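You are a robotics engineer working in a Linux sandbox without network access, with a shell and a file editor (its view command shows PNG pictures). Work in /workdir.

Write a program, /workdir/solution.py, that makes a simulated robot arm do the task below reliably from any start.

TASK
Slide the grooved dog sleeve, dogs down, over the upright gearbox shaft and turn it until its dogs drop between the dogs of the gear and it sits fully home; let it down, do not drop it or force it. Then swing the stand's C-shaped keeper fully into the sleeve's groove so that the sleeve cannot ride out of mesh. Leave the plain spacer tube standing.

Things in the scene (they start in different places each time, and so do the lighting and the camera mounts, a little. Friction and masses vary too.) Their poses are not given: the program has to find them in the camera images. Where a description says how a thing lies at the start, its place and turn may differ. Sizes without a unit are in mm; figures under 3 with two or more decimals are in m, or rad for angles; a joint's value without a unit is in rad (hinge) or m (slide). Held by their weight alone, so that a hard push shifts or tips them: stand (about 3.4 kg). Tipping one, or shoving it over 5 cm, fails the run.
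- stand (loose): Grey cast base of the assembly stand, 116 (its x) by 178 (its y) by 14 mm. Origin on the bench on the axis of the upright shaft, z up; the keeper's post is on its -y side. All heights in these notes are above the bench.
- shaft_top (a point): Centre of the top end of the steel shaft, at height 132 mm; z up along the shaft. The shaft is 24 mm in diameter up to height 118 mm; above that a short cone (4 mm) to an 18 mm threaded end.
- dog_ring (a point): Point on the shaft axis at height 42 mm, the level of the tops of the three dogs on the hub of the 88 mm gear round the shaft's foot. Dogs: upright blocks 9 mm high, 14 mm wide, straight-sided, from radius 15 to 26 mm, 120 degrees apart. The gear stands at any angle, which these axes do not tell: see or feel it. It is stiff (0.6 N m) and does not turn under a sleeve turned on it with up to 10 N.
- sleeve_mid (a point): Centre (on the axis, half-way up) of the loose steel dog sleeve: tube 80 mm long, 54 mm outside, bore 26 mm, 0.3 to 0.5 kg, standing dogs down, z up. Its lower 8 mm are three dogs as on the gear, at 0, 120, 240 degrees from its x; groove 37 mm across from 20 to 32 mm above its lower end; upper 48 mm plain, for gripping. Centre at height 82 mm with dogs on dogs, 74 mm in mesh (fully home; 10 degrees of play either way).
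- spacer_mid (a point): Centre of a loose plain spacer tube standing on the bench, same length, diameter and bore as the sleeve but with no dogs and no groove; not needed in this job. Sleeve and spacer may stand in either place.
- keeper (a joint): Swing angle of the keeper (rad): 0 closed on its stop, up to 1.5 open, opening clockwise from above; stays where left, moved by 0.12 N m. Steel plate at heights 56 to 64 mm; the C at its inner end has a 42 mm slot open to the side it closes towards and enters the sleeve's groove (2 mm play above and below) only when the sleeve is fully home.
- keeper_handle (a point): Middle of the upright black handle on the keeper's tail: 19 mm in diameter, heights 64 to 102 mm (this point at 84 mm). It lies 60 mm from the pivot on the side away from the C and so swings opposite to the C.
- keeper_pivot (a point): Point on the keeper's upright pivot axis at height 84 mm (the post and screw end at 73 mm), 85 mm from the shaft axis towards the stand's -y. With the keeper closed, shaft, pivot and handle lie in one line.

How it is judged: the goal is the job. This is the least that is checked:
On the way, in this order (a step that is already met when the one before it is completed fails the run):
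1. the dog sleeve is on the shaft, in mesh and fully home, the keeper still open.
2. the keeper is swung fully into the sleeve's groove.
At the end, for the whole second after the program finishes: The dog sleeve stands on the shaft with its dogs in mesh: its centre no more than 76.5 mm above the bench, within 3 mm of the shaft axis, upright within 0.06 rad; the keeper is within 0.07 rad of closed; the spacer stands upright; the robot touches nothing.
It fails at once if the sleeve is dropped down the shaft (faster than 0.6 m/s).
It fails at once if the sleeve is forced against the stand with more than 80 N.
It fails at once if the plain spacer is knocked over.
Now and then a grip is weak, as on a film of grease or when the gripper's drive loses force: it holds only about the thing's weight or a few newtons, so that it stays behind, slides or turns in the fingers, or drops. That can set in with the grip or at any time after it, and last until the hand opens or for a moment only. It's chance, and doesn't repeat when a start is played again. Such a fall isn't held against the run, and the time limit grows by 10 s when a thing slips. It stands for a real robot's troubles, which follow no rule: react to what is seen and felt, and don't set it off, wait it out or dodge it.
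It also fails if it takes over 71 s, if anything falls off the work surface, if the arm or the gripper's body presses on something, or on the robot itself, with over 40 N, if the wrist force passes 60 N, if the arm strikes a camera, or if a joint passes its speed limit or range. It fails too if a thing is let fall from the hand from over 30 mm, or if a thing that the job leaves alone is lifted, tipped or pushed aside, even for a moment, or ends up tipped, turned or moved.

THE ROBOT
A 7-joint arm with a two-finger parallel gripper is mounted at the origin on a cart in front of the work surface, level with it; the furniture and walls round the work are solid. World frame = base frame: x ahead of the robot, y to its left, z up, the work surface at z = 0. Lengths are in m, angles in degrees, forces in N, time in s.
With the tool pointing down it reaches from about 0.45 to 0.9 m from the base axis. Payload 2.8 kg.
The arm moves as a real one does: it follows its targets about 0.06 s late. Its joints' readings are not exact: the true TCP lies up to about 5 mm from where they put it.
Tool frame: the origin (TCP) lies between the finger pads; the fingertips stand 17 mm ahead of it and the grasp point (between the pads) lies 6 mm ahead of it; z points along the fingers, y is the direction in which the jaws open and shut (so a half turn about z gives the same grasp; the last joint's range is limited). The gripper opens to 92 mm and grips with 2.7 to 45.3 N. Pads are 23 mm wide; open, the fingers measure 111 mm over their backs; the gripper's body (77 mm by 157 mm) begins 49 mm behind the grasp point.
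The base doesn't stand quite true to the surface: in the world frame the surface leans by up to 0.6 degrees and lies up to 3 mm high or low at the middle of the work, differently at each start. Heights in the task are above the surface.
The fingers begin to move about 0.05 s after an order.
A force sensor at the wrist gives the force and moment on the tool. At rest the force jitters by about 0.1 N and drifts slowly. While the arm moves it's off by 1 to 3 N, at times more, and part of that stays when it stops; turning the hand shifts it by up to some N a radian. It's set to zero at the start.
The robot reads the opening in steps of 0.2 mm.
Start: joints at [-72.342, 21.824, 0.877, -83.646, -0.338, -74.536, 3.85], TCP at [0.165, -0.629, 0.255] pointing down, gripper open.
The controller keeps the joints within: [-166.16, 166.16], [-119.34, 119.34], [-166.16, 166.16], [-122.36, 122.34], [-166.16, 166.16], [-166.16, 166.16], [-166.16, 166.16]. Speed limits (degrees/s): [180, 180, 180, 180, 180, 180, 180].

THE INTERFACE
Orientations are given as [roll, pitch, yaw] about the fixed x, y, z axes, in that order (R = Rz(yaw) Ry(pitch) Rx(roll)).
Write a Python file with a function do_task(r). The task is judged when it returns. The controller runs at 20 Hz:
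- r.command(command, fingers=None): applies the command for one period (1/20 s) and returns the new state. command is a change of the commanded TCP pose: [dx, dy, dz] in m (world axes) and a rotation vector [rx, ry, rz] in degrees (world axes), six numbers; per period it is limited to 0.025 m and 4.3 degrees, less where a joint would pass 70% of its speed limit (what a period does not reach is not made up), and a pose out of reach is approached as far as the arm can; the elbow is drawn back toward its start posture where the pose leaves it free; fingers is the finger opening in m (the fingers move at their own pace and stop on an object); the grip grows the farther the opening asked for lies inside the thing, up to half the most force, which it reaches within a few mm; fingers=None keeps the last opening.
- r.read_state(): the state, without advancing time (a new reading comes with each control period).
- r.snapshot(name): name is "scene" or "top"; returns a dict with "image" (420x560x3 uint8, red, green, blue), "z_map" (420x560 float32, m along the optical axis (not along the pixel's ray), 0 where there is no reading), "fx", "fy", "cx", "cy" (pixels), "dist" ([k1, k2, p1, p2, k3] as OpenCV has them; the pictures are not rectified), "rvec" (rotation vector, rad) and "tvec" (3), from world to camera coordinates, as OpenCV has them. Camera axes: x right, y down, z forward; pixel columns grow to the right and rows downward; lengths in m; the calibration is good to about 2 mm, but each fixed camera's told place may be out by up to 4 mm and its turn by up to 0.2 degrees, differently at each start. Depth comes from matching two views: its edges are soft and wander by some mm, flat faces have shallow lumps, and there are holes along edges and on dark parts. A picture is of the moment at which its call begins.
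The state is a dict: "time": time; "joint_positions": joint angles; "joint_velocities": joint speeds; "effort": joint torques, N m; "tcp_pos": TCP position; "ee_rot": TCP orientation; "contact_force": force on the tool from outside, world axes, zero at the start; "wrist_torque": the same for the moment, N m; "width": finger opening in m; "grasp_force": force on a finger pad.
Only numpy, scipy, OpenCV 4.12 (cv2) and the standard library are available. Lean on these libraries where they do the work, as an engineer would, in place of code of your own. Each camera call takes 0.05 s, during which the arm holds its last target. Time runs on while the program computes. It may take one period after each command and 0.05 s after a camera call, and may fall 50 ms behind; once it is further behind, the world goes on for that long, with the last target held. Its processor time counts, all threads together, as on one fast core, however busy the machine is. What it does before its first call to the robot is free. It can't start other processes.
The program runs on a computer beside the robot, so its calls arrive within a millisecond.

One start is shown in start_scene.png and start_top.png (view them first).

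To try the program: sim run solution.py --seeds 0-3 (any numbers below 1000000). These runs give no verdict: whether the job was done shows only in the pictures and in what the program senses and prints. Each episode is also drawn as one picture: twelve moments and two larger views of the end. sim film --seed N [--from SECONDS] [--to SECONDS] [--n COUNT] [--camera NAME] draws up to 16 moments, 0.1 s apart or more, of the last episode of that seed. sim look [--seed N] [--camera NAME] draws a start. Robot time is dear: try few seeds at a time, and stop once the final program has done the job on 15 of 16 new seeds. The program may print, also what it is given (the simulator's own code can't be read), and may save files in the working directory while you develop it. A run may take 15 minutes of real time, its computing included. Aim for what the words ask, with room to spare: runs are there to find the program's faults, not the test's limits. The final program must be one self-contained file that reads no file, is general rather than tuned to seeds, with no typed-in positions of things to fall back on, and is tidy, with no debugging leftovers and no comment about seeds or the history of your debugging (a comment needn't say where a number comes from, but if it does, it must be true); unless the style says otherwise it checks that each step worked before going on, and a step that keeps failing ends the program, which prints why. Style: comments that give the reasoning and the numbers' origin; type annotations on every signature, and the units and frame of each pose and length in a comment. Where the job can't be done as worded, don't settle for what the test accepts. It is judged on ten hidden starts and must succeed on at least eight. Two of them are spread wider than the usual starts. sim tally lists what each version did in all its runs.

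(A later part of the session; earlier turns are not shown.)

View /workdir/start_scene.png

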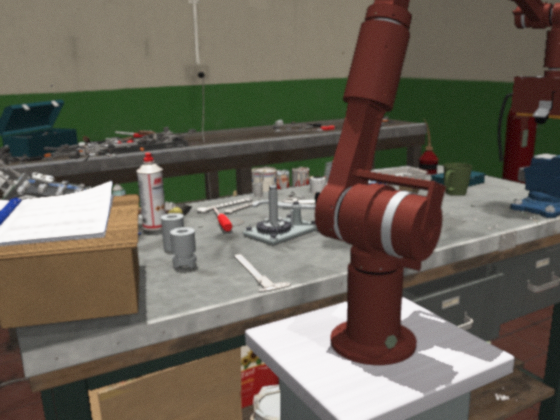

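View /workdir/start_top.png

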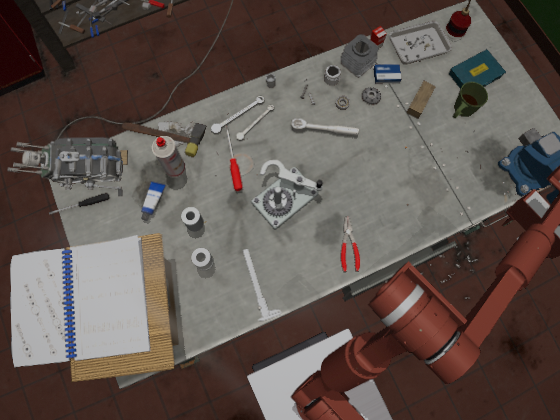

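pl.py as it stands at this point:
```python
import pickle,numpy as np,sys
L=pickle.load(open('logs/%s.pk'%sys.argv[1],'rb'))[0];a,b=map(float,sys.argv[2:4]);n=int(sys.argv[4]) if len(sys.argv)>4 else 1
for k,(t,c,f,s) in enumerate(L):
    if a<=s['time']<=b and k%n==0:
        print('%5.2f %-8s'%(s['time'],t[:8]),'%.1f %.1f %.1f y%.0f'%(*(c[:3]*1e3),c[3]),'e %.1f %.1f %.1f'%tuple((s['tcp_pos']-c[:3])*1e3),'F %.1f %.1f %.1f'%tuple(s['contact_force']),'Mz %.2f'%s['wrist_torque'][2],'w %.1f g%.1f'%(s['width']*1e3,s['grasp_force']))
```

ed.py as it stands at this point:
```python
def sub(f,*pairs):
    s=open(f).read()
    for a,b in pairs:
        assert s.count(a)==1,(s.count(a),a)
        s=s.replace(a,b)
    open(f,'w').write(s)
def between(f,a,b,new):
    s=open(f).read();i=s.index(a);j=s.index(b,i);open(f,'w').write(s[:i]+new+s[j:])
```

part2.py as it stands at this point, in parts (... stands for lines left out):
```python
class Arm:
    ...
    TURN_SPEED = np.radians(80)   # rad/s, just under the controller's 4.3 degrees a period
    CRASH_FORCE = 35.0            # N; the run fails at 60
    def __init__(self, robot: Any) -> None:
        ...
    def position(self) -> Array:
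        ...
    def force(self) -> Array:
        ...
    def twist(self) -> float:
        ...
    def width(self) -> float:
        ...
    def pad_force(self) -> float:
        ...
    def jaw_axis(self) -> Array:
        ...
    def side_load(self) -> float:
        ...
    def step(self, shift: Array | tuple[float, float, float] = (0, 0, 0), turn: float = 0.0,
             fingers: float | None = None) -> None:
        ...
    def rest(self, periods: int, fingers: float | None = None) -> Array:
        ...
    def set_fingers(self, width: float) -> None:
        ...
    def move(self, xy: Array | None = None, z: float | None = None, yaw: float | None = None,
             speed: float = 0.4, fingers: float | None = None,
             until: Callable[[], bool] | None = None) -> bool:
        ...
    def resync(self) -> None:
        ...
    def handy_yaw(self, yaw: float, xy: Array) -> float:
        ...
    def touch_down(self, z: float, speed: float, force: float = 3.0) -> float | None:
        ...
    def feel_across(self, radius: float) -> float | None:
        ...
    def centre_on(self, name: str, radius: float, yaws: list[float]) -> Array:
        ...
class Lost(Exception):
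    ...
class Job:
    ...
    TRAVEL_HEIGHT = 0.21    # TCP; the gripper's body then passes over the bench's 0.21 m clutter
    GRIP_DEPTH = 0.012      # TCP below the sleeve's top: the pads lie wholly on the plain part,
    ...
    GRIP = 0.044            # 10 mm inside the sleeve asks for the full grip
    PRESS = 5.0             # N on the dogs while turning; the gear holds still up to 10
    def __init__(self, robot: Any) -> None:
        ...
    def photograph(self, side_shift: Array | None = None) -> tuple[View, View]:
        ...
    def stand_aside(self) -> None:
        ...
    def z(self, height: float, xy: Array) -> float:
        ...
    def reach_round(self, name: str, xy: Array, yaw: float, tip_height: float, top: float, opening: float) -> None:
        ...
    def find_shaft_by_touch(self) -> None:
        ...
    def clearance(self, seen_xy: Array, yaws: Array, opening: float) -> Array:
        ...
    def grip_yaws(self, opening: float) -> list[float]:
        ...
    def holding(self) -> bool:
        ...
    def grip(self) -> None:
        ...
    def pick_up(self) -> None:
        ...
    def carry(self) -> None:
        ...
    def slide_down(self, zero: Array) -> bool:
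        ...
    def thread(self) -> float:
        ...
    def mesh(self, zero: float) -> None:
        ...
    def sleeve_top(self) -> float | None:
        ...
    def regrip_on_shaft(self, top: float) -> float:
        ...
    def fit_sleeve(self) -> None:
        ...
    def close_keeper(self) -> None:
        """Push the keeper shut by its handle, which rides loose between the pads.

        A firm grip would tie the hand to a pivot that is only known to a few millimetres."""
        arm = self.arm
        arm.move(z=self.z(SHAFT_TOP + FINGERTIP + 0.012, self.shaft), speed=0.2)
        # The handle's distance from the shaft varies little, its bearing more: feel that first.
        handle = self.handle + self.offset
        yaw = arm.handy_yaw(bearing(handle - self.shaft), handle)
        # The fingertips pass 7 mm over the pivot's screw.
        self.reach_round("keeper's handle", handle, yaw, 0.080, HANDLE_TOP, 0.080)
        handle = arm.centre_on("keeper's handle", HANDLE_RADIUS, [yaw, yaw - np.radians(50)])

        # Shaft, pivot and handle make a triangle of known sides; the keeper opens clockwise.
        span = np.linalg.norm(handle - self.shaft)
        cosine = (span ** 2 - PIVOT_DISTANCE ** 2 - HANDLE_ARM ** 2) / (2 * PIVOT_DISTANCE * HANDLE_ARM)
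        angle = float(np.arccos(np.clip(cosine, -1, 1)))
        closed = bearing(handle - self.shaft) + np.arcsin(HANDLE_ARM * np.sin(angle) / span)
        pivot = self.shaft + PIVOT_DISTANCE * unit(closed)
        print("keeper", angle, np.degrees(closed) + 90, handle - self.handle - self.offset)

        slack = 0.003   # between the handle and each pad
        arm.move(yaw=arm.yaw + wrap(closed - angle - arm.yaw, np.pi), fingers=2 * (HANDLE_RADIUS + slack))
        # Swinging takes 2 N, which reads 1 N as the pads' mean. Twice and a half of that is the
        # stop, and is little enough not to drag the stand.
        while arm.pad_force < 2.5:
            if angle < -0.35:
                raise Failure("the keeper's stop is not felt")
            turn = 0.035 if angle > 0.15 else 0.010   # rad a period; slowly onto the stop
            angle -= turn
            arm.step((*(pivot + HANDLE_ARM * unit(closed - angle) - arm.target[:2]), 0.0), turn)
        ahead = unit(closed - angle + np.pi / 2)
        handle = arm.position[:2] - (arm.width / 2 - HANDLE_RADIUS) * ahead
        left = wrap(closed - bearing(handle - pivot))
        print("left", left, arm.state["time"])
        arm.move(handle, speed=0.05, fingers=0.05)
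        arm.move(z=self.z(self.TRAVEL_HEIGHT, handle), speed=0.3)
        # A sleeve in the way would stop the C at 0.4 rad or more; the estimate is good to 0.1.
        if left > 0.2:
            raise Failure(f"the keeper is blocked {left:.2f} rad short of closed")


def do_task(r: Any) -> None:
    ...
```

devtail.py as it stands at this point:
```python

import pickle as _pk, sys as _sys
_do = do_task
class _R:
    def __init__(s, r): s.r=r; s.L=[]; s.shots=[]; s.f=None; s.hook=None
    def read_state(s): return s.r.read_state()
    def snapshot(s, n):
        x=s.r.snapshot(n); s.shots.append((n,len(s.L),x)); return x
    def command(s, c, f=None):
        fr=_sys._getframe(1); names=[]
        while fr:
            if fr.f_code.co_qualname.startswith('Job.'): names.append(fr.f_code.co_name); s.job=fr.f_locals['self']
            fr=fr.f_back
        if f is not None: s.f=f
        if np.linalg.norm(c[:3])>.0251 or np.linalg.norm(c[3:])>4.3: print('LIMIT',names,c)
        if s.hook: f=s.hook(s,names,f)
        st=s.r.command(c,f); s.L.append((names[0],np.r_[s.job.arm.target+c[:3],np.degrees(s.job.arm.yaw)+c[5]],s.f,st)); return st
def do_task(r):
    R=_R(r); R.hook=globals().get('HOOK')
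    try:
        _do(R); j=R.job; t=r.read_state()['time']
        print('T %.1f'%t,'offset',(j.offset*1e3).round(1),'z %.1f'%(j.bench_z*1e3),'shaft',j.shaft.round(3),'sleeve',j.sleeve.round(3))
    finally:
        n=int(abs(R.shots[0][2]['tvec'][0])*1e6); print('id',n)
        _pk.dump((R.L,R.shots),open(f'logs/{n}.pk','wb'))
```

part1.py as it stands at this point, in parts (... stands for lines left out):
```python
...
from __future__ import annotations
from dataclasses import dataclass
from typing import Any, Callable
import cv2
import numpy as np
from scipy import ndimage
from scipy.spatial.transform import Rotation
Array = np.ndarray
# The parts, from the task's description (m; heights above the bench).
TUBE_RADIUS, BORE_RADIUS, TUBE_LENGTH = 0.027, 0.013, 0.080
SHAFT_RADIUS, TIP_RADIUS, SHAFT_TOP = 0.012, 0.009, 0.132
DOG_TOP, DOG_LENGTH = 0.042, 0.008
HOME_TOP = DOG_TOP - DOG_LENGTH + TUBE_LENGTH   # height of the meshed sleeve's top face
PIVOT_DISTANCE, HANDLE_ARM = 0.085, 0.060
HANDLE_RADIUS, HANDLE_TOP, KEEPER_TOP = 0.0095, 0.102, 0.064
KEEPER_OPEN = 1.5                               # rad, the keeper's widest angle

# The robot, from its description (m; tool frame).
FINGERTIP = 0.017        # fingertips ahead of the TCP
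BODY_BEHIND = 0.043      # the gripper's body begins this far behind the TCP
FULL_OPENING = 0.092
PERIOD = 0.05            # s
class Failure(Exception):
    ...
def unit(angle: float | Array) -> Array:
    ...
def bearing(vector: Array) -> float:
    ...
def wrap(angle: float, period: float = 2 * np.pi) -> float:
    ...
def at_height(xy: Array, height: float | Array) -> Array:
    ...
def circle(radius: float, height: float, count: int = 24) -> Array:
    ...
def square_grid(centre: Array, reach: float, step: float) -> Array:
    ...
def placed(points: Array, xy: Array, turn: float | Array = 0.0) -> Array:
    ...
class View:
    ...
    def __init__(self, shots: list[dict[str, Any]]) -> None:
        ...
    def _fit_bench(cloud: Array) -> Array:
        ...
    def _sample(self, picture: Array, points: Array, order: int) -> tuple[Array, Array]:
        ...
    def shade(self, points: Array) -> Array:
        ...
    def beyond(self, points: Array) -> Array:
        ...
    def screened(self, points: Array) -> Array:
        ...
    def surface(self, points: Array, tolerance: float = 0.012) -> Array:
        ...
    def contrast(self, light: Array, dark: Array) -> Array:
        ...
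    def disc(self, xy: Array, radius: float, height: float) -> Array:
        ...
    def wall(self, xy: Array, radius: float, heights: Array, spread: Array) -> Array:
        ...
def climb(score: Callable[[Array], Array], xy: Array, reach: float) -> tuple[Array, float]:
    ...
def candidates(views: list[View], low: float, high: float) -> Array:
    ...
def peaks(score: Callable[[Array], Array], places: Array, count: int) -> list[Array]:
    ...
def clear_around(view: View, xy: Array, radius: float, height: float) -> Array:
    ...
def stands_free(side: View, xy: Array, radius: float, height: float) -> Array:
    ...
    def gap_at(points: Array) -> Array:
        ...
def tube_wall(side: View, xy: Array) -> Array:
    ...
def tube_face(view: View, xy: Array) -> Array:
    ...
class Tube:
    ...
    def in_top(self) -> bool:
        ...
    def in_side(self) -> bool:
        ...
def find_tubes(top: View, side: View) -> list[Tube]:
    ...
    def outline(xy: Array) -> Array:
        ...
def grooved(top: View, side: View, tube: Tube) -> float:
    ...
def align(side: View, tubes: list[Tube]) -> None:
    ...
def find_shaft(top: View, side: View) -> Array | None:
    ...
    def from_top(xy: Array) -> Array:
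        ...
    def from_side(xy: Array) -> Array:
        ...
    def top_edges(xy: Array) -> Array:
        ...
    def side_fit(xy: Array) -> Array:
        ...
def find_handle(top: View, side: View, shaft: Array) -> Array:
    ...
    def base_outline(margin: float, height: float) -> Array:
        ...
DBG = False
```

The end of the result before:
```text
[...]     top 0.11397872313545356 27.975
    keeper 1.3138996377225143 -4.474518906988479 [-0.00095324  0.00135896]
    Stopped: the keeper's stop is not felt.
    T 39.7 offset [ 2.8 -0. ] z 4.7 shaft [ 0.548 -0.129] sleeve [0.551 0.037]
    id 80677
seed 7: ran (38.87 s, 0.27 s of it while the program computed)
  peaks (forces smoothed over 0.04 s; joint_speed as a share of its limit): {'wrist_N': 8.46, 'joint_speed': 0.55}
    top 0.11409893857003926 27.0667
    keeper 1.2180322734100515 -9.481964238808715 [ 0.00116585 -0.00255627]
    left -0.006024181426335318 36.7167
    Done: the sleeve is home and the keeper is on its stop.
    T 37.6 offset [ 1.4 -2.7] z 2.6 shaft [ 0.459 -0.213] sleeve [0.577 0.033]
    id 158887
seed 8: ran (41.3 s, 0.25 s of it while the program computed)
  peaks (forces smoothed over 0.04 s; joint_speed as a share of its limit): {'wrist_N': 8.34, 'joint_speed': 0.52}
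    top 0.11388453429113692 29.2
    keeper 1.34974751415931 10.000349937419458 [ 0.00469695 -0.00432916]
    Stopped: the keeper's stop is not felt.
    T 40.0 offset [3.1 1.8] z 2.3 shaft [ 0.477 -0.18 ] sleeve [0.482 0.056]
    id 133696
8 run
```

```bash
cd /workdir; python3 pl.py 116396 33.6 39 2; echo; python3 pl.py 136396 36 39.3 2; echo;  python3 pl.py 133696 37.5 40 2
```

```text
33.64 close_ke 369.4 -223.2 95.1 y-169 e -0.2 -1.0 0.5 F -0.0 -0.6 -0.4 Mz 0.01 w 23.3 g0.0
33.74 close_ke 369.4 -223.2 95.1 y-169 e -0.1 -1.0 0.5 F 0.1 -0.9 -0.3 Mz 0.00 w 38.3 g0.0
33.84 close_ke 368.6 -224.5 95.1 y-169 e 0.6 0.4 0.4 F 0.2 -0.7 -0.2 Mz 0.01 w 40.8 g0.0
33.94 close_ke 368.6 -224.5 95.1 y-168 e 0.6 0.4 0.4 F 0.3 -0.6 -0.3 Mz -0.00 w 28.7 g0.0
34.04 close_ke 368.6 -224.5 95.1 y-166 e 0.2 -0.4 0.3 F 0.2 -1.5 0.0 Mz -0.02 w 25.5 g0.0
34.14 close_ke 368.6 -224.5 95.1 y-164 e 0.4 -0.6 0.0 F 0.5 -1.2 -0.3 Mz 0.00 w 25.1 g0.0
34.24 close_ke 368.6 -224.5 95.1 y-163 e 0.7 -0.8 0.1 F 0.1 -0.9 -0.4 Mz 0.02 w 25.1 g0.0
34.34 close_ke 368.6 -224.5 95.1 y-162 e 1.0 -0.8 0.4 F 0.5 -0.9 -0.2 Mz -0.00 w 25.1 g0.0
34.44 close_ke 370.0 -228.4 95.1 y-158 e -0.7 2.0 0.1 F -0.2 -1.1 0.1 Mz 0.01 w 25.1 g0.0
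34.54 close_ke 371.7 -232.3 95.1 y-154 e -2.7 3.9 0.1 F 0.7 1.5 0.7 Mz -0.00 w 25.1 g1.0
34.64 close_ke 373.7 -236.0 95.1 y-150 e -3.0 4.2 0.1 F -0.1 1.6 0.7 Mz -0.01 w 25.1 g1.1
34.74 close_ke 375.9 -239.6 95.1 y-146 e -3.4 4.1 0.1 F -0.7 1.2 0.5 Mz 0.01 w 25.1 g1.2
34.84 close_ke 378.3 -243.0 95.1 y-142 e -3.7 3.9 0.1 F -1.1 1.5 1.3 Mz 0.01 w 25.1 g1.2
34.94 close_ke 381.0 -246.2 95.1 y-138 e -4.0 3.7 0.1 F -0.9 1.3 1.9 Mz 0.01 w 25.1 g1.2
35.04 close_ke 383.9 -249.3 95.1 y-134 e -4.3 3.4 0.1 F -1.9 1.6 1.1 Mz 0.01 w 25.1 g1.2
35.14 close_ke 387.0 -252.1 95.1 y-130 e -4.6 3.1 0.1 F -2.0 0.7 2.1 Mz 0.01 w 25.1 g1.3
35.24 close_ke 390.3 -254.7 95.1 y-126 e -4.9 2.8 0.2 F -1.9 0.6 1.2 Mz 0.02 w 25.1 g1.3
35.34 close_ke 393.8 -257.1 95.1 y-122 e -5.1 2.4 0.2 F -1.4 1.0 1.8 Mz 0.00 w 25.1 g1.3
35.44 close_ke 397.4 -259.2 95.1 y-118 e -5.3 2.0 0.2 F -2.0 1.4 1.5 Mz 0.01 w 25.1 g1.2
35.54 close_ke 401.2 -261.0 95.1 y-114 e -5.5 1.6 0.3 F -2.1 1.4 2.3 Mz 0.01 w 25.1 g1.2
35.64 close_ke 405.1 -262.6 95.1 y-110 e -5.6 1.2 0.3 F -1.8 0.9 2.2 Mz -0.01 w 25.1 g1.2
35.74 close_ke 409.1 -263.9 95.1 y-106 e -5.8 0.8 0.4 F -1.4 0.4 1.8 Mz 0.01 w 25.1 g1.2
35.84 close_ke 413.1 -265.0 95.1 y-102 e -6.0 0.4 0.4 F -2.0 0.6 1.6 Mz -0.01 w 25.1 g1.1
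35.94 close_ke 417.3 -265.7 95.1 y-98 e -6.2 -0.0 0.4 F -2.4 0.9 2.8 Mz -0.00 w 25.1 g1.2
36.04 close_ke 421.4 -266.2 95.1 y-94 e -6.3 -0.4 0.5 F -2.2 0.4 2.5 Mz -0.00 w 25.1 g1.2
36.14 close_ke 422.6 -266.2 95.1 y-93 e -4.6 -0.8 0.5 F -2.0 0.2 1.9 Mz 0.00 w 25.1 g1.1
36.24 close_ke 423.8 -266.3 95.1 y-92 e -3.9 -1.0 0.6 F -2.3 -0.2 1.9 Mz 0.01 w 25.1 g1.2
36.34 close_ke 425.0 -266.3 95.1 y-91 e -2.9 -1.3 0.6 F -2.2 -0.1 2.1 Mz 0.01 w 25.1 g1.2
36.44 close_ke 426.2 -266.3 95.1 y-90 e -2.0 -1.4 0.6 F -2.6 -1.8 1.8 Mz 0.02 w 25.1 g1.3
36.54 close_ke 427.4 -266.3 95.1 y-88 e -1.7 -1.4 0.5 F -2.1 -1.7 1.7 Mz 0.03 w 25.1 g1.3
36.64 close_ke 428.6 -266.3 95.1 y-87 e -1.5 -1.5 0.5 F -2.8 -1.5 1.9 Mz 0.02 w 25.1 g1.2
36.74 close_ke 429.8 -266.2 95.1 y-86 e -1.3 -1.5 0.5 F -2.3 -1.7 1.4 Mz 0.02 w 25.1 g1.2
36.84 close_ke 431.0 -266.1 95.1 y-85 e -1.1 -1.4 0.5 F -2.9 -2.2 1.2 Mz 0.03 w 25.1 g1.3
36.94 close_ke 432.2 -266.0 95.1 y-84 e -0.8 -1.1 0.3 F -1.8 -2.6 0.9 Mz 0.03 w 25.1 g1.3
37.04 close_ke 433.4 -265.8 95.1 y-83 e -1.2 -0.9 0.2 F -3.5 -2.3 1.8 Mz 0.04 w 25.1 g2.0
37.14 close_ke 434.6 -265.7 95.1 y-82 e -1.5 -0.7 0.2 F -3.6 -2.2 2.1 Mz 0.03 w 25.1 g2.1
37.24 close_ke 435.8 -265.5 95.1 y-80 e -0.9 -0.5 0.2 F -3.9 -1.4 1.9 Mz 0.03 w 25.1 g2.1
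37.34 close_ke 437.0 -265.3 95.1 y-79 e -0.7 -0.3 0.3 F -3.7 -1.6 2.6 Mz 0.03 w 25.1 g2.1
37.44 close_ke 438.1 -265.0 95.1 y-78 e -0.5 -0.2 0.3 F -3.8 -2.0 2.5 Mz 0.03 w 25.1 g2.1
37.54 close_ke 439.3 -264.8 95.1 y-77 e -0.4 -0.1 0.3 F -3.9 -1.4 2.7 Mz 0.01 w 25.1 g2.1
37.64 close_ke 440.5 -264.5 95.1 y-76 e -0.3 0.0 0.3 F -3.6 -1.3 2.8 Mz 0.01 w 25.1 g2.1
37.74 close_ke 441.6 -264.2 95.1 y-75 e -0.3 0.0 0.3 F -3.8 -1.2 2.9 Mz 0.01 w 25.1 g2.1
37.84 close_ke 442.8 -263.9 95.1 y-74 e -0.2 0.0 0.4 F -4.2 -1.1 3.2 Mz 0.01 w 25.1 g2.1
37.94 close_ke 443.9 -263.5 95.1 y-72 e -0.2 0.0 0.4 F -4.1 -0.6 3.1 Mz -0.01 w 25.1 g2.1
38.04 close_ke 445.1 -263.2 95.1 y-71 e -0.2 -0.0 0.4 F -4.1 -0.6 3.7 Mz -0.00 w 25.1 g2.1
38.14 close_ke 446.2 -262.8 95.1 y-70 e -0.2 -0.1 0.4 F -4.3 -0.4 3.2 Mz 0.00 w 25.1 g2.1
38.24 close_ke 447.3 -262.3 95.1 y-69 e -0.2 -0.2 0.4 F -4.5 -0.5 3.8 Mz -0.02 w 25.1 g2.1
38.34 close_ke 448.5 -261.9 95.1 y-68 e -0.2 -0.3 0.4 F -4.6 -0.3 3.6 Mz -0.02 w 25.1 g2.1
38.44 close_ke 449.6 -261.4 95.1 y-67 e -0.2 -0.4 0.4 F -4.7 -0.6 3.8 Mz -0.02 w 25.1 g2.1

36.07 close_ke 515.9 -212.0 103.3 y-187 e 0.5 -0.9 0.3 F 1.2 3.0 -0.0 Mz 0.03 w 26.2 g0.0
36.17 close_ke 515.9 -212.0 103.3 y-185 e 0.7 -1.3 0.0 F 1.3 2.5 -0.3 Mz 0.01 w 25.1 g0.0
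36.27 close_ke 515.9 -212.0 103.3 y-184 e 1.0 -0.9 -0.0 F 1.3 3.1 0.3 Mz 0.02 w 25.1 g0.0
36.37 close_ke 515.9 -212.0 103.3 y-184 e 0.8 -0.5 0.0 F 1.2 2.8 0.0 Mz 0.02 w 25.1 g0.0
36.47 close_ke 515.7 -216.2 103.3 y-180 e 1.4 4.0 -0.0 F 1.5 3.6 0.7 Mz 0.02 w 25.1 g0.0
36.57 close_ke 515.9 -220.4 103.3 y-176 e 0.7 4.6 -0.5 F 1.7 4.7 1.8 Mz 0.02 w 25.1 g1.0
36.67 close_ke 516.3 -224.6 103.3 y-172 e 0.4 5.8 -0.8 F 0.9 5.1 2.6 Mz 0.01 w 25.1 g1.1
36.77 close_ke 517.0 -228.7 103.3 y-168 e 0.0 5.9 -0.8 F 0.8 4.8 2.4 Mz 0.01 w 25.1 g1.2
36.87 close_ke 518.0 -232.8 103.3 y-164 e -0.5 5.9 -0.9 F -0.3 5.1 2.6 Mz 0.00 w 25.1 g1.2
36.97 close_ke 519.3 -236.8 103.3 y-160 e -0.9 5.8 -0.8 F 0.0 4.6 1.2 Mz 0.01 w 25.1 g1.2
37.07 close_ke 520.9 -240.7 103.3 y-156 e -1.4 6.0 -0.6 F 0.5 5.0 -2.4 Mz 0.00 w 25.1 g1.1
37.17 close_ke 522.7 -244.5 103.3 y-152 e -2.0 6.2 -0.6 F -0.9 4.5 -1.7 Mz 0.01 w 25.1 g1.2
37.27 close_ke 524.8 -248.1 103.3 y-148 e -2.4 6.0 -0.5 F -2.2 4.6 -1.3 Mz 0.01 w 25.1 g1.2
37.37 close_ke 527.1 -251.6 103.3 y-144 e -2.8 5.6 -0.5 F -2.0 4.6 -0.6 Mz 0.01 w 25.1 g1.3
37.47 close_ke 529.7 -254.9 103.3 y-140 e -3.2 5.3 -0.5 F -2.2 4.1 -0.5 Mz 0.01 w 25.1 g1.3
37.57 close_ke 532.5 -258.0 103.3 y-136 e -3.6 4.9 -0.5 F -3.1 3.6 -0.8 Mz 0.01 w 25.1 g1.4
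37.67 close_ke 535.6 -261.0 103.3 y-132 e -3.9 4.3 -0.5 F -2.7 3.5 -1.3 Mz 0.00 w 25.1 g1.3
37.77 close_ke 538.8 -263.7 103.3 y-128 e -4.1 3.7 -0.5 F -1.4 3.1 -0.6 Mz 0.01 w 25.1 g1.3
37.87 close_ke 542.2 -266.1 103.3 y-124 e -4.3 3.2 -0.4 F -3.3 2.6 -0.9 Mz -0.00 w 25.1 g1.2
37.97 close_ke 545.7 -268.4 103.3 y-120 e -4.5 2.7 -0.4 F -2.3 3.0 -1.1 Mz 0.00 w 25.1 g1.2
38.07 close_ke 549.4 -270.3 103.3 y-116 e -4.6 2.3 -0.4 F -2.3 2.1 -1.0 Mz -0.01 w 25.1 g1.2
38.17 close_ke 553.3 -272.0 103.3 y-112 e -4.8 1.9 -0.4 F -3.0 2.2 -1.1 Mz -0.00 w 25.1 g1.2
38.27 close_ke 554.4 -272.5 103.3 y-111 e -3.4 1.0 -0.3 F -2.5 2.0 -1.0 Mz 0.01 w 25.1 g1.1
38.37 close_ke 555.5 -272.9 103.3 y-110 e -2.9 0.6 -0.3 F -2.4 1.1 -2.1 Mz 0.00 w 25.1 g1.2
38.47 close_ke 556.6 -273.3 103.3 y-109 e -2.3 0.1 -0.2 F -3.1 1.3 -2.2 Mz 0.01 w 25.1 g1.2
38.57 close_ke 557.8 -273.7 103.3 y-107 e -1.8 -0.2 -0.2 F -3.0 0.8 -2.6 Mz 0.02 w 25.1 g1.2
38.67 close_ke 558.9 -274.0 103.3 y-106 e -1.4 -0.4 -0.1 F -3.1 0.6 -2.4 Mz 0.01 w 25.1 g1.2
38.77 close_ke 560.1 -274.3 103.3 y-105 e -1.1 -0.6 0.1 F -3.1 1.1 -2.7 Mz 0.03 w 25.1 g1.2
38.87 close_ke 561.2 -274.6 103.3 y-104 e -1.0 -0.6 0.2 F -3.5 0.5 -2.7 Mz 0.01 w 25.1 g1.2
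38.97 close_ke 562.4 -274.9 103.3 y-103 e -0.9 -0.7 0.2 F -3.0 0.4 -2.4 Mz 0.02 w 25.1 g1.1
39.07 close_ke 563.6 -275.2 103.3 y-102 e -0.9 -0.7 0.3 F -3.0 0.3 -2.5 Mz 0.01 w 25.1 g1.1
39.17 close_ke 564.8 -275.4 103.3 y-101 e -0.8 -0.7 0.3 F -2.6 0.6 -2.5 Mz 0.00 w 25.1 g1.1
39.27 close_ke 565.9 -275.6 103.3 y-99 e -1.6 -0.4 0.2 F -5.5 1.6 -0.9 Mz 0.01 w 25.1 g2.5

37.50 close_ke 490.1 -323.4 99.6 y-91 e -7.4 -0.4 0.5 F -3.6 0.8 0.9 Mz 0.02 w 25.1 g1.2
37.60 close_ke 494.3 -323.4 99.6 y-87 e -7.6 -0.9 0.5 F -3.1 0.8 1.0 Mz 0.01 w 25.1 g1.2
37.70 close_ke 495.5 -323.3 99.6 y-86 e -5.9 -1.1 0.5 F -2.5 0.6 0.3 Mz 0.02 w 25.1 g1.1
37.80 close_ke 496.7 -323.2 99.6 y-85 e -5.0 -1.4 0.6 F -2.8 0.2 0.4 Mz 0.03 w 25.1 g1.1
37.90 close_ke 497.9 -323.1 99.6 y-84 e -4.0 -1.7 0.6 F -2.3 0.2 0.6 Mz 0.01 w 25.1 g1.1
38.00 close_ke 499.1 -323.0 99.6 y-83 e -3.0 -1.9 0.6 F -2.1 0.5 1.2 Mz 0.00 w 25.1 g1.1
38.10 close_ke 500.3 -322.8 99.6 y-81 e -2.3 -1.9 0.6 F -2.4 -0.1 1.5 Mz 0.01 w 25.1 g1.1
38.20 close_ke 501.5 -322.6 99.6 y-80 e -1.7 -2.0 0.6 F -2.1 -0.8 0.8 Mz 0.01 w 25.1 g1.1
38.30 close_ke 502.7 -322.4 99.6 y-79 e -1.2 -1.9 0.6 F -2.6 -0.9 1.5 Mz 0.00 w 25.1 g1.2
38.40 close_ke 503.8 -322.1 99.6 y-78 e -0.9 -1.9 0.6 F -2.1 -2.0 1.4 Mz 0.03 w 25.1 g1.2
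38.50 close_ke 505.0 -321.9 99.6 y-77 e -0.8 -1.8 0.6 F -1.9 -2.3 0.7 Mz 0.03 w 25.1 g1.3
38.60 close_ke 506.2 -321.6 99.6 y-76 e -1.5 -1.7 0.5 F -3.9 -2.7 2.4 Mz 0.03 w 25.1 g2.2
38.70 close_ke 507.3 -321.3 99.6 y-75 e -1.4 -1.5 0.5 F -3.8 -2.8 1.9 Mz 0.03 w 25.1 g2.0
38.80 close_ke 508.5 -321.0 99.6 y-73 e -0.9 -1.2 0.5 F -3.4 -3.0 2.4 Mz 0.03 w 25.1 g2.0
38.90 close_ke 509.6 -320.6 99.6 y-72 e -0.7 -0.9 0.5 F -3.4 -3.4 2.2 Mz 0.04 w 25.1 g2.1
39.00 close_ke 510.8 -320.2 99.6 y-71 e -0.5 -0.7 0.5 F -3.4 -3.1 2.6 Mz 0.02 w 25.1 g2.1
39.10 close_ke 511.9 -319.8 99.6 y-70 e -0.4 -0.5 0.5 F -3.1 -3.0 3.1 Mz 0.01 w 25.1 g2.1
39.20 close_ke 513.0 -319.4 99.6 y-69 e -0.3 -0.3 0.5 F -3.5 -2.7 3.0 Mz 0.03 w 25.1 g2.1
39.30 close_ke 514.1 -319.0 99.6 y-68 e -0.3 -0.2 0.5 F -3.3 -2.8 3.4 Mz 0.00 w 25.1 g2.2
39.40 close_ke 515.2 -318.5 99.6 y-67 e -0.3 -0.1 0.5 F -3.5 -2.7 3.8 Mz 0.00 w 25.1 g2.2
39.50 close_ke 516.3 -318.0 99.6 y-65 e -0.2 -0.1 0.5 F -3.2 -2.7 3.6 Mz 0.02 w 25.1 g2.2
39.60 close_ke 517.4 -317.5 99.6 y-64 e -0.2 -0.1 0.4 F -3.5 -2.4 4.2 Mz 0.00 w 25.1 g2.2
39.70 close_ke 518.5 -317.0 99.6 y-63 e -0.2 -0.1 0.4 F -3.5 -2.0 4.7 Mz -0.00 w 25.1 g2.2
39.80 close_ke 519.6 -316.4 99.6 y-62 e -0.2 -0.1 0.4 F -3.7 -2.2 4.5 Mz 0.00 w 25.1 g2.2
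39.90 close_ke 520.6 -315.8 99.6 y-61 e -0.3 -0.2 0.4 F -3.5 -1.8 4.0 Mz -0.01 w 25.1 g2.2
40.00 close_ke 521.7 -315.2 99.6 y-60 e -0.3 -0.2 0.4 F -3.2 -2.3 4.4 Mz -0.01 w 25.1 g2.2
```

```bash
cd /workdir; python3 - <<'E'
from ed import *
f='part2.py'
between(f,"        # Swinging takes 2 N","\n\ndef do_task",'''        # The keeper swings with 2 N and the whole stand slides with about 4, so the stop shows
        # only as a small lasting rise of the pad force. Short of the expected stop it must last longer.
        swinging, risen = [], 0
        while risen < (3 if angle < 0 else 8) and angle > -0.25:
            turn = 0.035 if angle > 0.1 and not risen else 0.010   # rad a period; slowly onto the stop
            angle -= turn
            arm.step((*(pivot + HANDLE_ARM * unit(closed - angle) - arm.target[:2]), 0.0), turn)
            if len(swinging) >= 8 and arm.pad_force > np.median(swinging) + 0.35:
                risen += 1
            elif arm.pad_force > 0.3:
                swinging.append(arm.pad_force)
                risen = 0
        handle = arm.position[:2] - (arm.width / 2 - HANDLE_RADIUS) * unit(closed - angle + np.pi / 2)
        left = wrap(closed - bearing(handle - pivot))
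        print("left", left, risen, np.median(swinging), arm.pad_force)
        arm.move(handle, speed=0.05, fingers=0.05)
        arm.move(z=self.z(self.TRAVEL_HEIGHT, handle), speed=0.3)
        if not risen:
            raise Failure("the keeper's stop was not felt")
        if left > KEEPER_SHUT:
            raise Failure(f"the keeper is blocked {left:.2f} rad short of closed")
''')
sub('part1.py',("KEEPER_OPEN = 1.5                               # rad, the keeper's widest angle","KEEPER_OPEN, KEEPER_SHUT = 1.5, 0.07            # rad: its widest angle; what counts as closed"))
E
cat part1.py part2.py devtail.py > dev.py; (sim run dev.py --seeds 9-19;sim run dev.py --seeds 27) | grep -v -e drawn -e printed
```

```text
seed 9: ran (38.38 s, 0.23 s of it while the program computed)
  peaks (forces smoothed over 0.04 s; joint_speed as a share of its limit): {'wrist_N': 7.86, 'joint_speed': 0.57}
    top 0.113846472350371 26.4833
    keeper 1.400005956419311 9.251373788679658 [ 0.00224918 -0.00096457]
    left -0.02717210224733968 3 1.271321726962924 2.116373920580372
    Done: the sleeve is home and the keeper is on its stop.
    T 37.1 offset [ 1.5 -1.7] z 1.5 shaft [ 0.502 -0.043] sleeve [0.473 0.179]
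    id 89216
seed 10: ran (41.06 s, 0.26 s of it while the program computed)
  peaks (forces smoothed over 0.04 s; joint_speed as a share of its limit): {'wrist_N': 7.56, 'joint_speed': 0.47}
    top 0.11397155839623697 28.4583
    keeper 1.313291047291472 -12.307891777181666 [-0.00039573 -0.00178318]
    left -0.033326427600615105 3 1.1713735919329338 1.6634294344112277
    Done: the sleeve is home and the keeper is on its stop.
    T 39.8 offset [ 2.1 -1.4] z 3.8 shaft [ 0.56  -0.119] sleeve [0.592 0.105]
    id 139277
seed 11: ran (39.64 s, 0.29 s of it while the program computed)
  peaks (forces smoothed over 0.04 s; joint_speed as a share of its limit): {'wrist_N': 7.53, 'joint_speed': 0.49}
    top 0.11414066702164631 27.8417
    keeper 1.024412305553673 -16.55100674286315 [-0.00054804 -0.00069947]
    left -0.026131629047039695 3 1.2136600009398535 2.8413337296660757
    Done: the sleeve is home and the keeper is on its stop.
    T 38.3 offset [ 9.5 -0.7] z 0.4 shaft [ 0.546 -0.199] sleeve [0.468 0.15 ]
    id 98369
seed 12: ran (41.05 s, 0.3 s of it while the program computed)
  peaks (forces smoothed over 0.04 s; joint_speed as a share of its limit): {'wrist_N': 8.26, 'joint_speed': 0.53}
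    top 0.1139716688488857 28.9
    keeper 1.18934600888279 -11.139157209052655 [ 0.00151815 -0.00177348]
    left -0.023640319800176002 3 1.2114260630914941 2.3800468938729225
    Done: the sleeve is home and the keeper is on its stop.
    T 39.8 offset [ 1.3 -3.3] z 3.8 shaft [ 0.493 -0.174] sleeve [0.715 0.078]
    id 93408
seed 13: ran (41.19 s, 0.34 s of it while the program computed)
  peaks (forces smoothed over 0.04 s; joint_speed as a share of its limit): {'wrist_N': 7.28, 'joint_speed': 0.5}
    top 0.11390760438992957 28.6417
    keeper 1.3191186883694992 -8.234623271405539 [-0.00019283 -0.00155081]
    left -0.01419276824730753 3 1.091252330224961 2.354745719349012
    Done: the sleeve is home and the keeper is on its stop.
    T 39.9 offset [ 1.4 -0.3] z 2.5 shaft [ 0.604 -0.092] sleeve [0.584 0.171]
    id 112097
seed 14: ran (38.41 s, 0.31 s of it while the program computed)
  peaks (forces smoothed over 0.04 s; joint_speed as a share of its limit): {'wrist_N': 7.68, 'joint_speed': 0.55}
    top 0.11398571498035555 26.3083
    keeper 1.162436755542904 12.19822716033137 [ 0.00167876 -0.00196864]
    left -0.02375903904700616 3 1.1318236525403336 2.055730529827997
    Done: the sleeve is home and the keeper is on its stop.
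    T 37.1 offset [ 3.1 -5.9] z 2.7 shaft [ 0.475 -0.231] sleeve [0.444 0.118]
    id 111478
seed 15: ran (37.39 s, 0.29 s of it while the program computed)
  peaks (forces smoothed over 0.04 s; joint_speed as a share of its limit): {'wrist_N': 7.74, 'joint_speed': 0.43}
    top 0.11399261160882966 25.7917
    keeper 1.0226430862249614 -15.8283599659824 [ 0.00070726 -0.00183123]
    left -0.044430824786889644 3 1.1713656439678743 1.7850618733791634
    Done: the sleeve is home and the keeper is on its stop.
    T 36.1 offset [ 4.7 -3.4] z 0.9 shaft [ 0.654 -0.087] sleeve [0.587 0.082]
    id 94741
seed 16: ran (41.19 s, 0.29 s of it while the program computed)
  peaks (forces smoothed over 0.04 s; joint_speed as a share of its limit): {'wrist_N': 7.53, 'joint_speed': 0.52}
    top 0.1140046008817923 28.7417
    keeper 1.3833605229435797 -5.354539746459352 [ 0.0010867  -0.00176361]
    left -0.013056313590870783 3 1.2358325097011402 3.022694046034644
    Done: the sleeve is home and the keeper is on its stop.
    T 39.9 offset [5.9 2.7] z 5.0 shaft [ 0.537 -0.076] sleeve [0.634 0.118]
    id 100027
seed 17: ran (40.08 s, 0.28 s of it while the program computed)
  peaks (forces smoothed over 0.04 s; joint_speed as a share of its limit): {'wrist_N': 6.24, 'joint_speed': 0.47}
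    top 0.11408103218598477 27.525
    keeper 1.3282178520357921 -4.445498471065392 [-0.00052689 -0.00078127]
    left -0.02581127025412 3 1.176102512399666 1.85124171548523
    Done: the sleeve is home and the keeper is on its stop.
    T 38.8 offset [ 8.6 -2.8] z 4.0 shaft [ 0.555 -0.08 ] sleeve [0.476 0.097]
    id 140410
seed 18: ran (39.49 s, 0.29 s of it while the program computed)
  peaks (forces smoothed over 0.04 s; joint_speed as a share of its limit): {'wrist_N': 9.37, 'joint_speed': 0.52}
    top 0.11415072595774438 27.1917
    keeper 1.3750275561244716 -14.16075089598283 [-0.00031434 -0.00126937]
    left -0.005980266015893854 3 1.2104861356783658 2.9313235673294002
    Done: the sleeve is home and the keeper is on its stop.
    T 38.2 offset [ 2.  -5.1] z 3.6 shaft [ 0.46  -0.146] sleeve [0.552 0.038]
    id 95375
seed 19: ran (40.73 s, 0.33 s of it while the program computed)
  peaks (forces smoothed over 0.04 s; joint_speed as a share of its limit): {'wrist_N': 7.68, 'joint_speed': 0.51}
    top 0.11411153623177332 28.325
    keeper 1.2835050690092864 -14.850036764158773 [-0.00121422 -0.00278504]
    left -0.012966644875552547 3 1.1683917543268763 2.3158376306064277
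    Done: the sleeve is home and the keeper is on its stop.
    T 39.4 offset [ 4.8 -6.2] z 2.9 shaft [ 0.56  -0.107] sleeve [0.572 0.033]
    id 111908
11 run
seed 27: ran (46.79 s, 0.39 s of it while the program computed)
  peaks (forces smoothed over 0.04 s; joint_speed as a share of its limit): {'wrist_N': 7.22, 'joint_speed': 0.53}
    top 0.11409209674492031 34.6417
    keeper 1.1317236426474262 -6.097733623448576 [ 0.00282949 -0.00043009]
    left -0.016248584833521207 3 1.1400878624408506 3.07054167284889
    Done: the sleeve is home and the keeper is on its stop.
    T 45.5 offset [ 4.3 -1.1] z 3.7 shaft [ 0.508 -0.253] sleeve [0.514 0.139]
    id 100620
1 run
```

```bash
cd /workdir; cat > st.py <<'E'
import pickle,numpy as np,glob,os,sys
for f in sorted(glob.glob('logs/*'),key=os.path.getmtime)[-int(sys.argv[1]):]:
    L=pickle.load(open(f,'rb'))[0]
    g=[s['grasp_force'] for t,c,_,s in L if t in('carry','thread','slide_down','mesh')]
    M=[(c,s) for t,c,_,s in L if t=='mesh'];S=[(c,s) for t,c,_,s in L if t=='slide_down'];T=[s for t,c,_,s in L if t=='thread']
    if not M: print(f,'no mesh');continue
    z0=T[-1]['contact_force'];tz=[s['tcp_pos'][2] for t,c,_,s in L if t=='sleeve_top'][-1]
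    J=np.array([s['joint_positions'] for *_,s in L])
    print(f[5:-3].ljust(6),'gmin %.1f'%min(g),'slide Fz %.1f lat %.1f'%(max(s['contact_force'][2]-z0[2] for c,s in S[:-15]),max(np.linalg.norm((s['contact_force']-z0)[:2]) for c,s in S)),'press %.1f'%max(s['contact_force'][2]-z0[2] for c,s in M+S),'Mz %.2f'%max(abs(s['wrist_torque'][2]-M[0][1]['wrist_torque'][2]) for c,s in M),'turn %.0f'%np.ptp([c[3] for c,s in M]),'z0 %.1f zend %.1f'%((M[0][1]['tcp_pos'][2]-tz+.029)*1e3,(M[-1][1]['tcp_pos'][2]-tz+.029)*1e3),'J4 %.0f J7 %.0f'%(J[:,3].min(),abs(J[:,6]).max()))
E
python3 st.py 30
```

```text
127074 gmin 22.6 slide Fz 0.6 lat 1.1 press 8.2 Mz 0.24 turn 41 z0 6.8 zend -1.2 J4 -114 J7 110
116396 gmin 22.6 slide Fz 0.9 lat 1.1 press 9.9 Mz 0.39 turn 47 z0 6.7 zend -0.8 J4 -122 J7 136
140889 gmin 22.6 slide Fz 0.3 lat 1.7 press 11.6 Mz 0.35 turn 102 z0 8.7 zend 0.9 J4 -103 J7 139
136396 gmin 22.6 slide Fz 0.7 lat 1.1 press 11.1 Mz 0.38 turn 99 z0 7.7 zend -0.2 J4 -106 J7 164
125516 gmin 22.6 slide Fz 0.8 lat 2.2 press 8.5 Mz 0.32 turn 10 z0 -0.1 zend 0.0 J4 -115 J7 123
158887 gmin 22.6 slide Fz 1.3 lat 1.0 press 9.8 Mz 0.41 turn 28 z0 7.5 zend 1.2 J4 -114 J7 139
133696 gmin 22.6 slide Fz 1.4 lat 0.9 press 10.1 Mz 0.33 turn 114 z0 7.6 zend 0.1 J4 -118 J7 130
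80677  gmin 22.6 slide Fz 0.9 lat 2.3 press 10.1 Mz 0.45 turn 69 z0 7.8 zend 0.4 J4 -109 J7 149
117919 gmin 22.6 slide Fz 0.8 lat 1.0 press 9.9 Mz 0.34 turn 141 z0 7.5 zend -0.0 J4 -121 J7 126
93408  gmin 22.6 slide Fz 1.4 lat 3.0 press 9.3 Mz 0.45 turn 78 z0 7.4 zend -0.4 J4 -114 J7 115
89216  gmin 22.6 slide Fz 1.0 lat 3.9 press 9.8 Mz 0.33 turn 47 z0 8.0 zend -0.0 J4 -115 J7 121
139277 gmin 22.6 slide Fz 0.7 lat 0.9 press 10.1 Mz 0.34 turn 89 z0 8.5 zend 0.4 J4 -110 J7 158
98369  gmin 22.6 slide Fz 1.5 lat 3.5 press 11.4 Mz 0.29 turn 50 z0 8.3 zend 0.2 J4 -117 J7 116
111478 gmin 22.6 slide Fz 0.7 lat 1.7 press 9.7 Mz 0.28 turn 9 z0 0.2 zend 0.2 J4 -121 J7 139
94741  gmin 22.6 slide Fz 2.8 lat 1.5 press 12.6 Mz 0.46 turn 9 z0 1.1 zend 1.1 J4 -102 J7 162
112097 gmin 22.6 slide Fz 0.8 lat 1.7 press 8.9 Mz 0.33 turn 114 z0 7.4 zend -0.1 J4 -106 J7 116
100027 gmin 22.6 slide Fz 0.8 lat 2.0 press 10.7 Mz 0.39 turn 97 z0 7.1 zend 0.5 J4 -114 J7 123
140410 gmin 22.6 slide Fz 0.7 lat 1.1 press 10.0 Mz 0.30 turn 85 z0 8.0 zend 0.2 J4 -117 J7 155
95375  gmin 22.6 slide Fz 0.8 lat 1.3 press 8.8 Mz 0.35 turn 41 z0 7.7 zend 0.1 J4 -120 J7 155
111908 gmin 22.6 slide Fz 1.2 lat 1.7 press 11.0 Mz 0.45 turn 98 z0 8.2 zend 0.6 J4 -112 J7 122
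100620 gmin 22.4 slide Fz 0.6 lat 2.0 press 10.3 Mz 0.33 turn 103 z0 6.9 zend 0.8 J4 -112 J7 124
```

```bash
cd /workdir; python3 - <<'E'
import pickle,numpy as np,glob
from scipy.optimize import least_squares
X=[]
for f in glob.glob('logs/*'):
    L=pickle.load(open(f,'rb'))[0]
    X+=[(np.hypot(*s['tcp_pos'][:2]),s['tcp_pos'][2],s['joint_positions'][3]) for *_,s in L[::10]]
    t,c,_,s=min(L,key=lambda l:l[3]['joint_positions'][3])
    if s['joint_positions'][3]<-119.5:print(f,t,np.hypot(*s['tcp_pos'][:2]).round(3),s['tcp_pos'].round(3),s['joint_positions'].round(1))
X=np.array(X)
r=least_squares(lambda p:X[:,0]**2+(X[:,1]+p[0])**2-p[1]-p[2]*np.cos(np.radians(X[:,2]+p[3])),[.1,.6,.6,0]);p=r.x;print(p,r.fun.std())
for z in(.05,.07,.095,.11,.2,.25):print(z,np.sqrt(p[1]+p[2]*np.cos(np.radians(-122.3+p[3]))-(z+p[0])**2))
T=np.array(pickle.load(open('tubes.pk','rb'))).reshape(-1,2);print(np.sort(np.hypot(*T.T))[:8],T.min(0),T.max(0))
gt=pickle.load(open('gt.pk','rb'));print(np.sort([np.hypot(*g[3]) for g in gt])[:8],np.sort([np.hypot(*g[1]) for g in gt])[:8])
E
```

```text
logs/117919.pk close_keeper 0.439 [ 0.394 -0.194  0.097] [ -11.4   10.2  -10.1 -120.9    2.4  -49.1  -73. ]
logs/116396.pk find_shaft_by_touch 0.436 [ 0.417 -0.125  0.118] [-1.070e+01  6.400e+00 -7.000e-01 -1.217e+02  1.000e-01 -5.190e+01
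  1.108e+02]
logs/95375.pk close_keeper 0.44 [ 0.379 -0.224  0.1  ] [ -10.2   11.3  -16.2 -119.7    4.2  -49.5  107.1]
logs/111478.pk pick_up 0.461 [0.448 0.112 0.069] [  17.9   13.2    1.3 -121.    -0.4  -45.9   74.8]
[ 0.04969234  0.50347324  0.49856365 -3.97738444] 0.010097577274320844
0.05 0.4455749721331508
0.07 0.4406238331832229
0.095 0.4330585937157925
0.11 0.4277545739373381
0.2 0.3822686949301461
0.25 0.3444707847810079
[0.42079954 0.43353921 0.43914975 0.46002446 0.46176969 0.46273372
 0.4675901  0.47308403] [ 0.4165 -0.038 ] [0.715  0.2045]
[0.42863171 0.43344094 0.43509829 0.43857946 0.46205482 0.47183228
 0.47748944 0.47797829] [0.4380466  0.45494405 0.47276765 0.47902912 0.47960786 0.48805398
 0.48997665 0.4963278 ]
```

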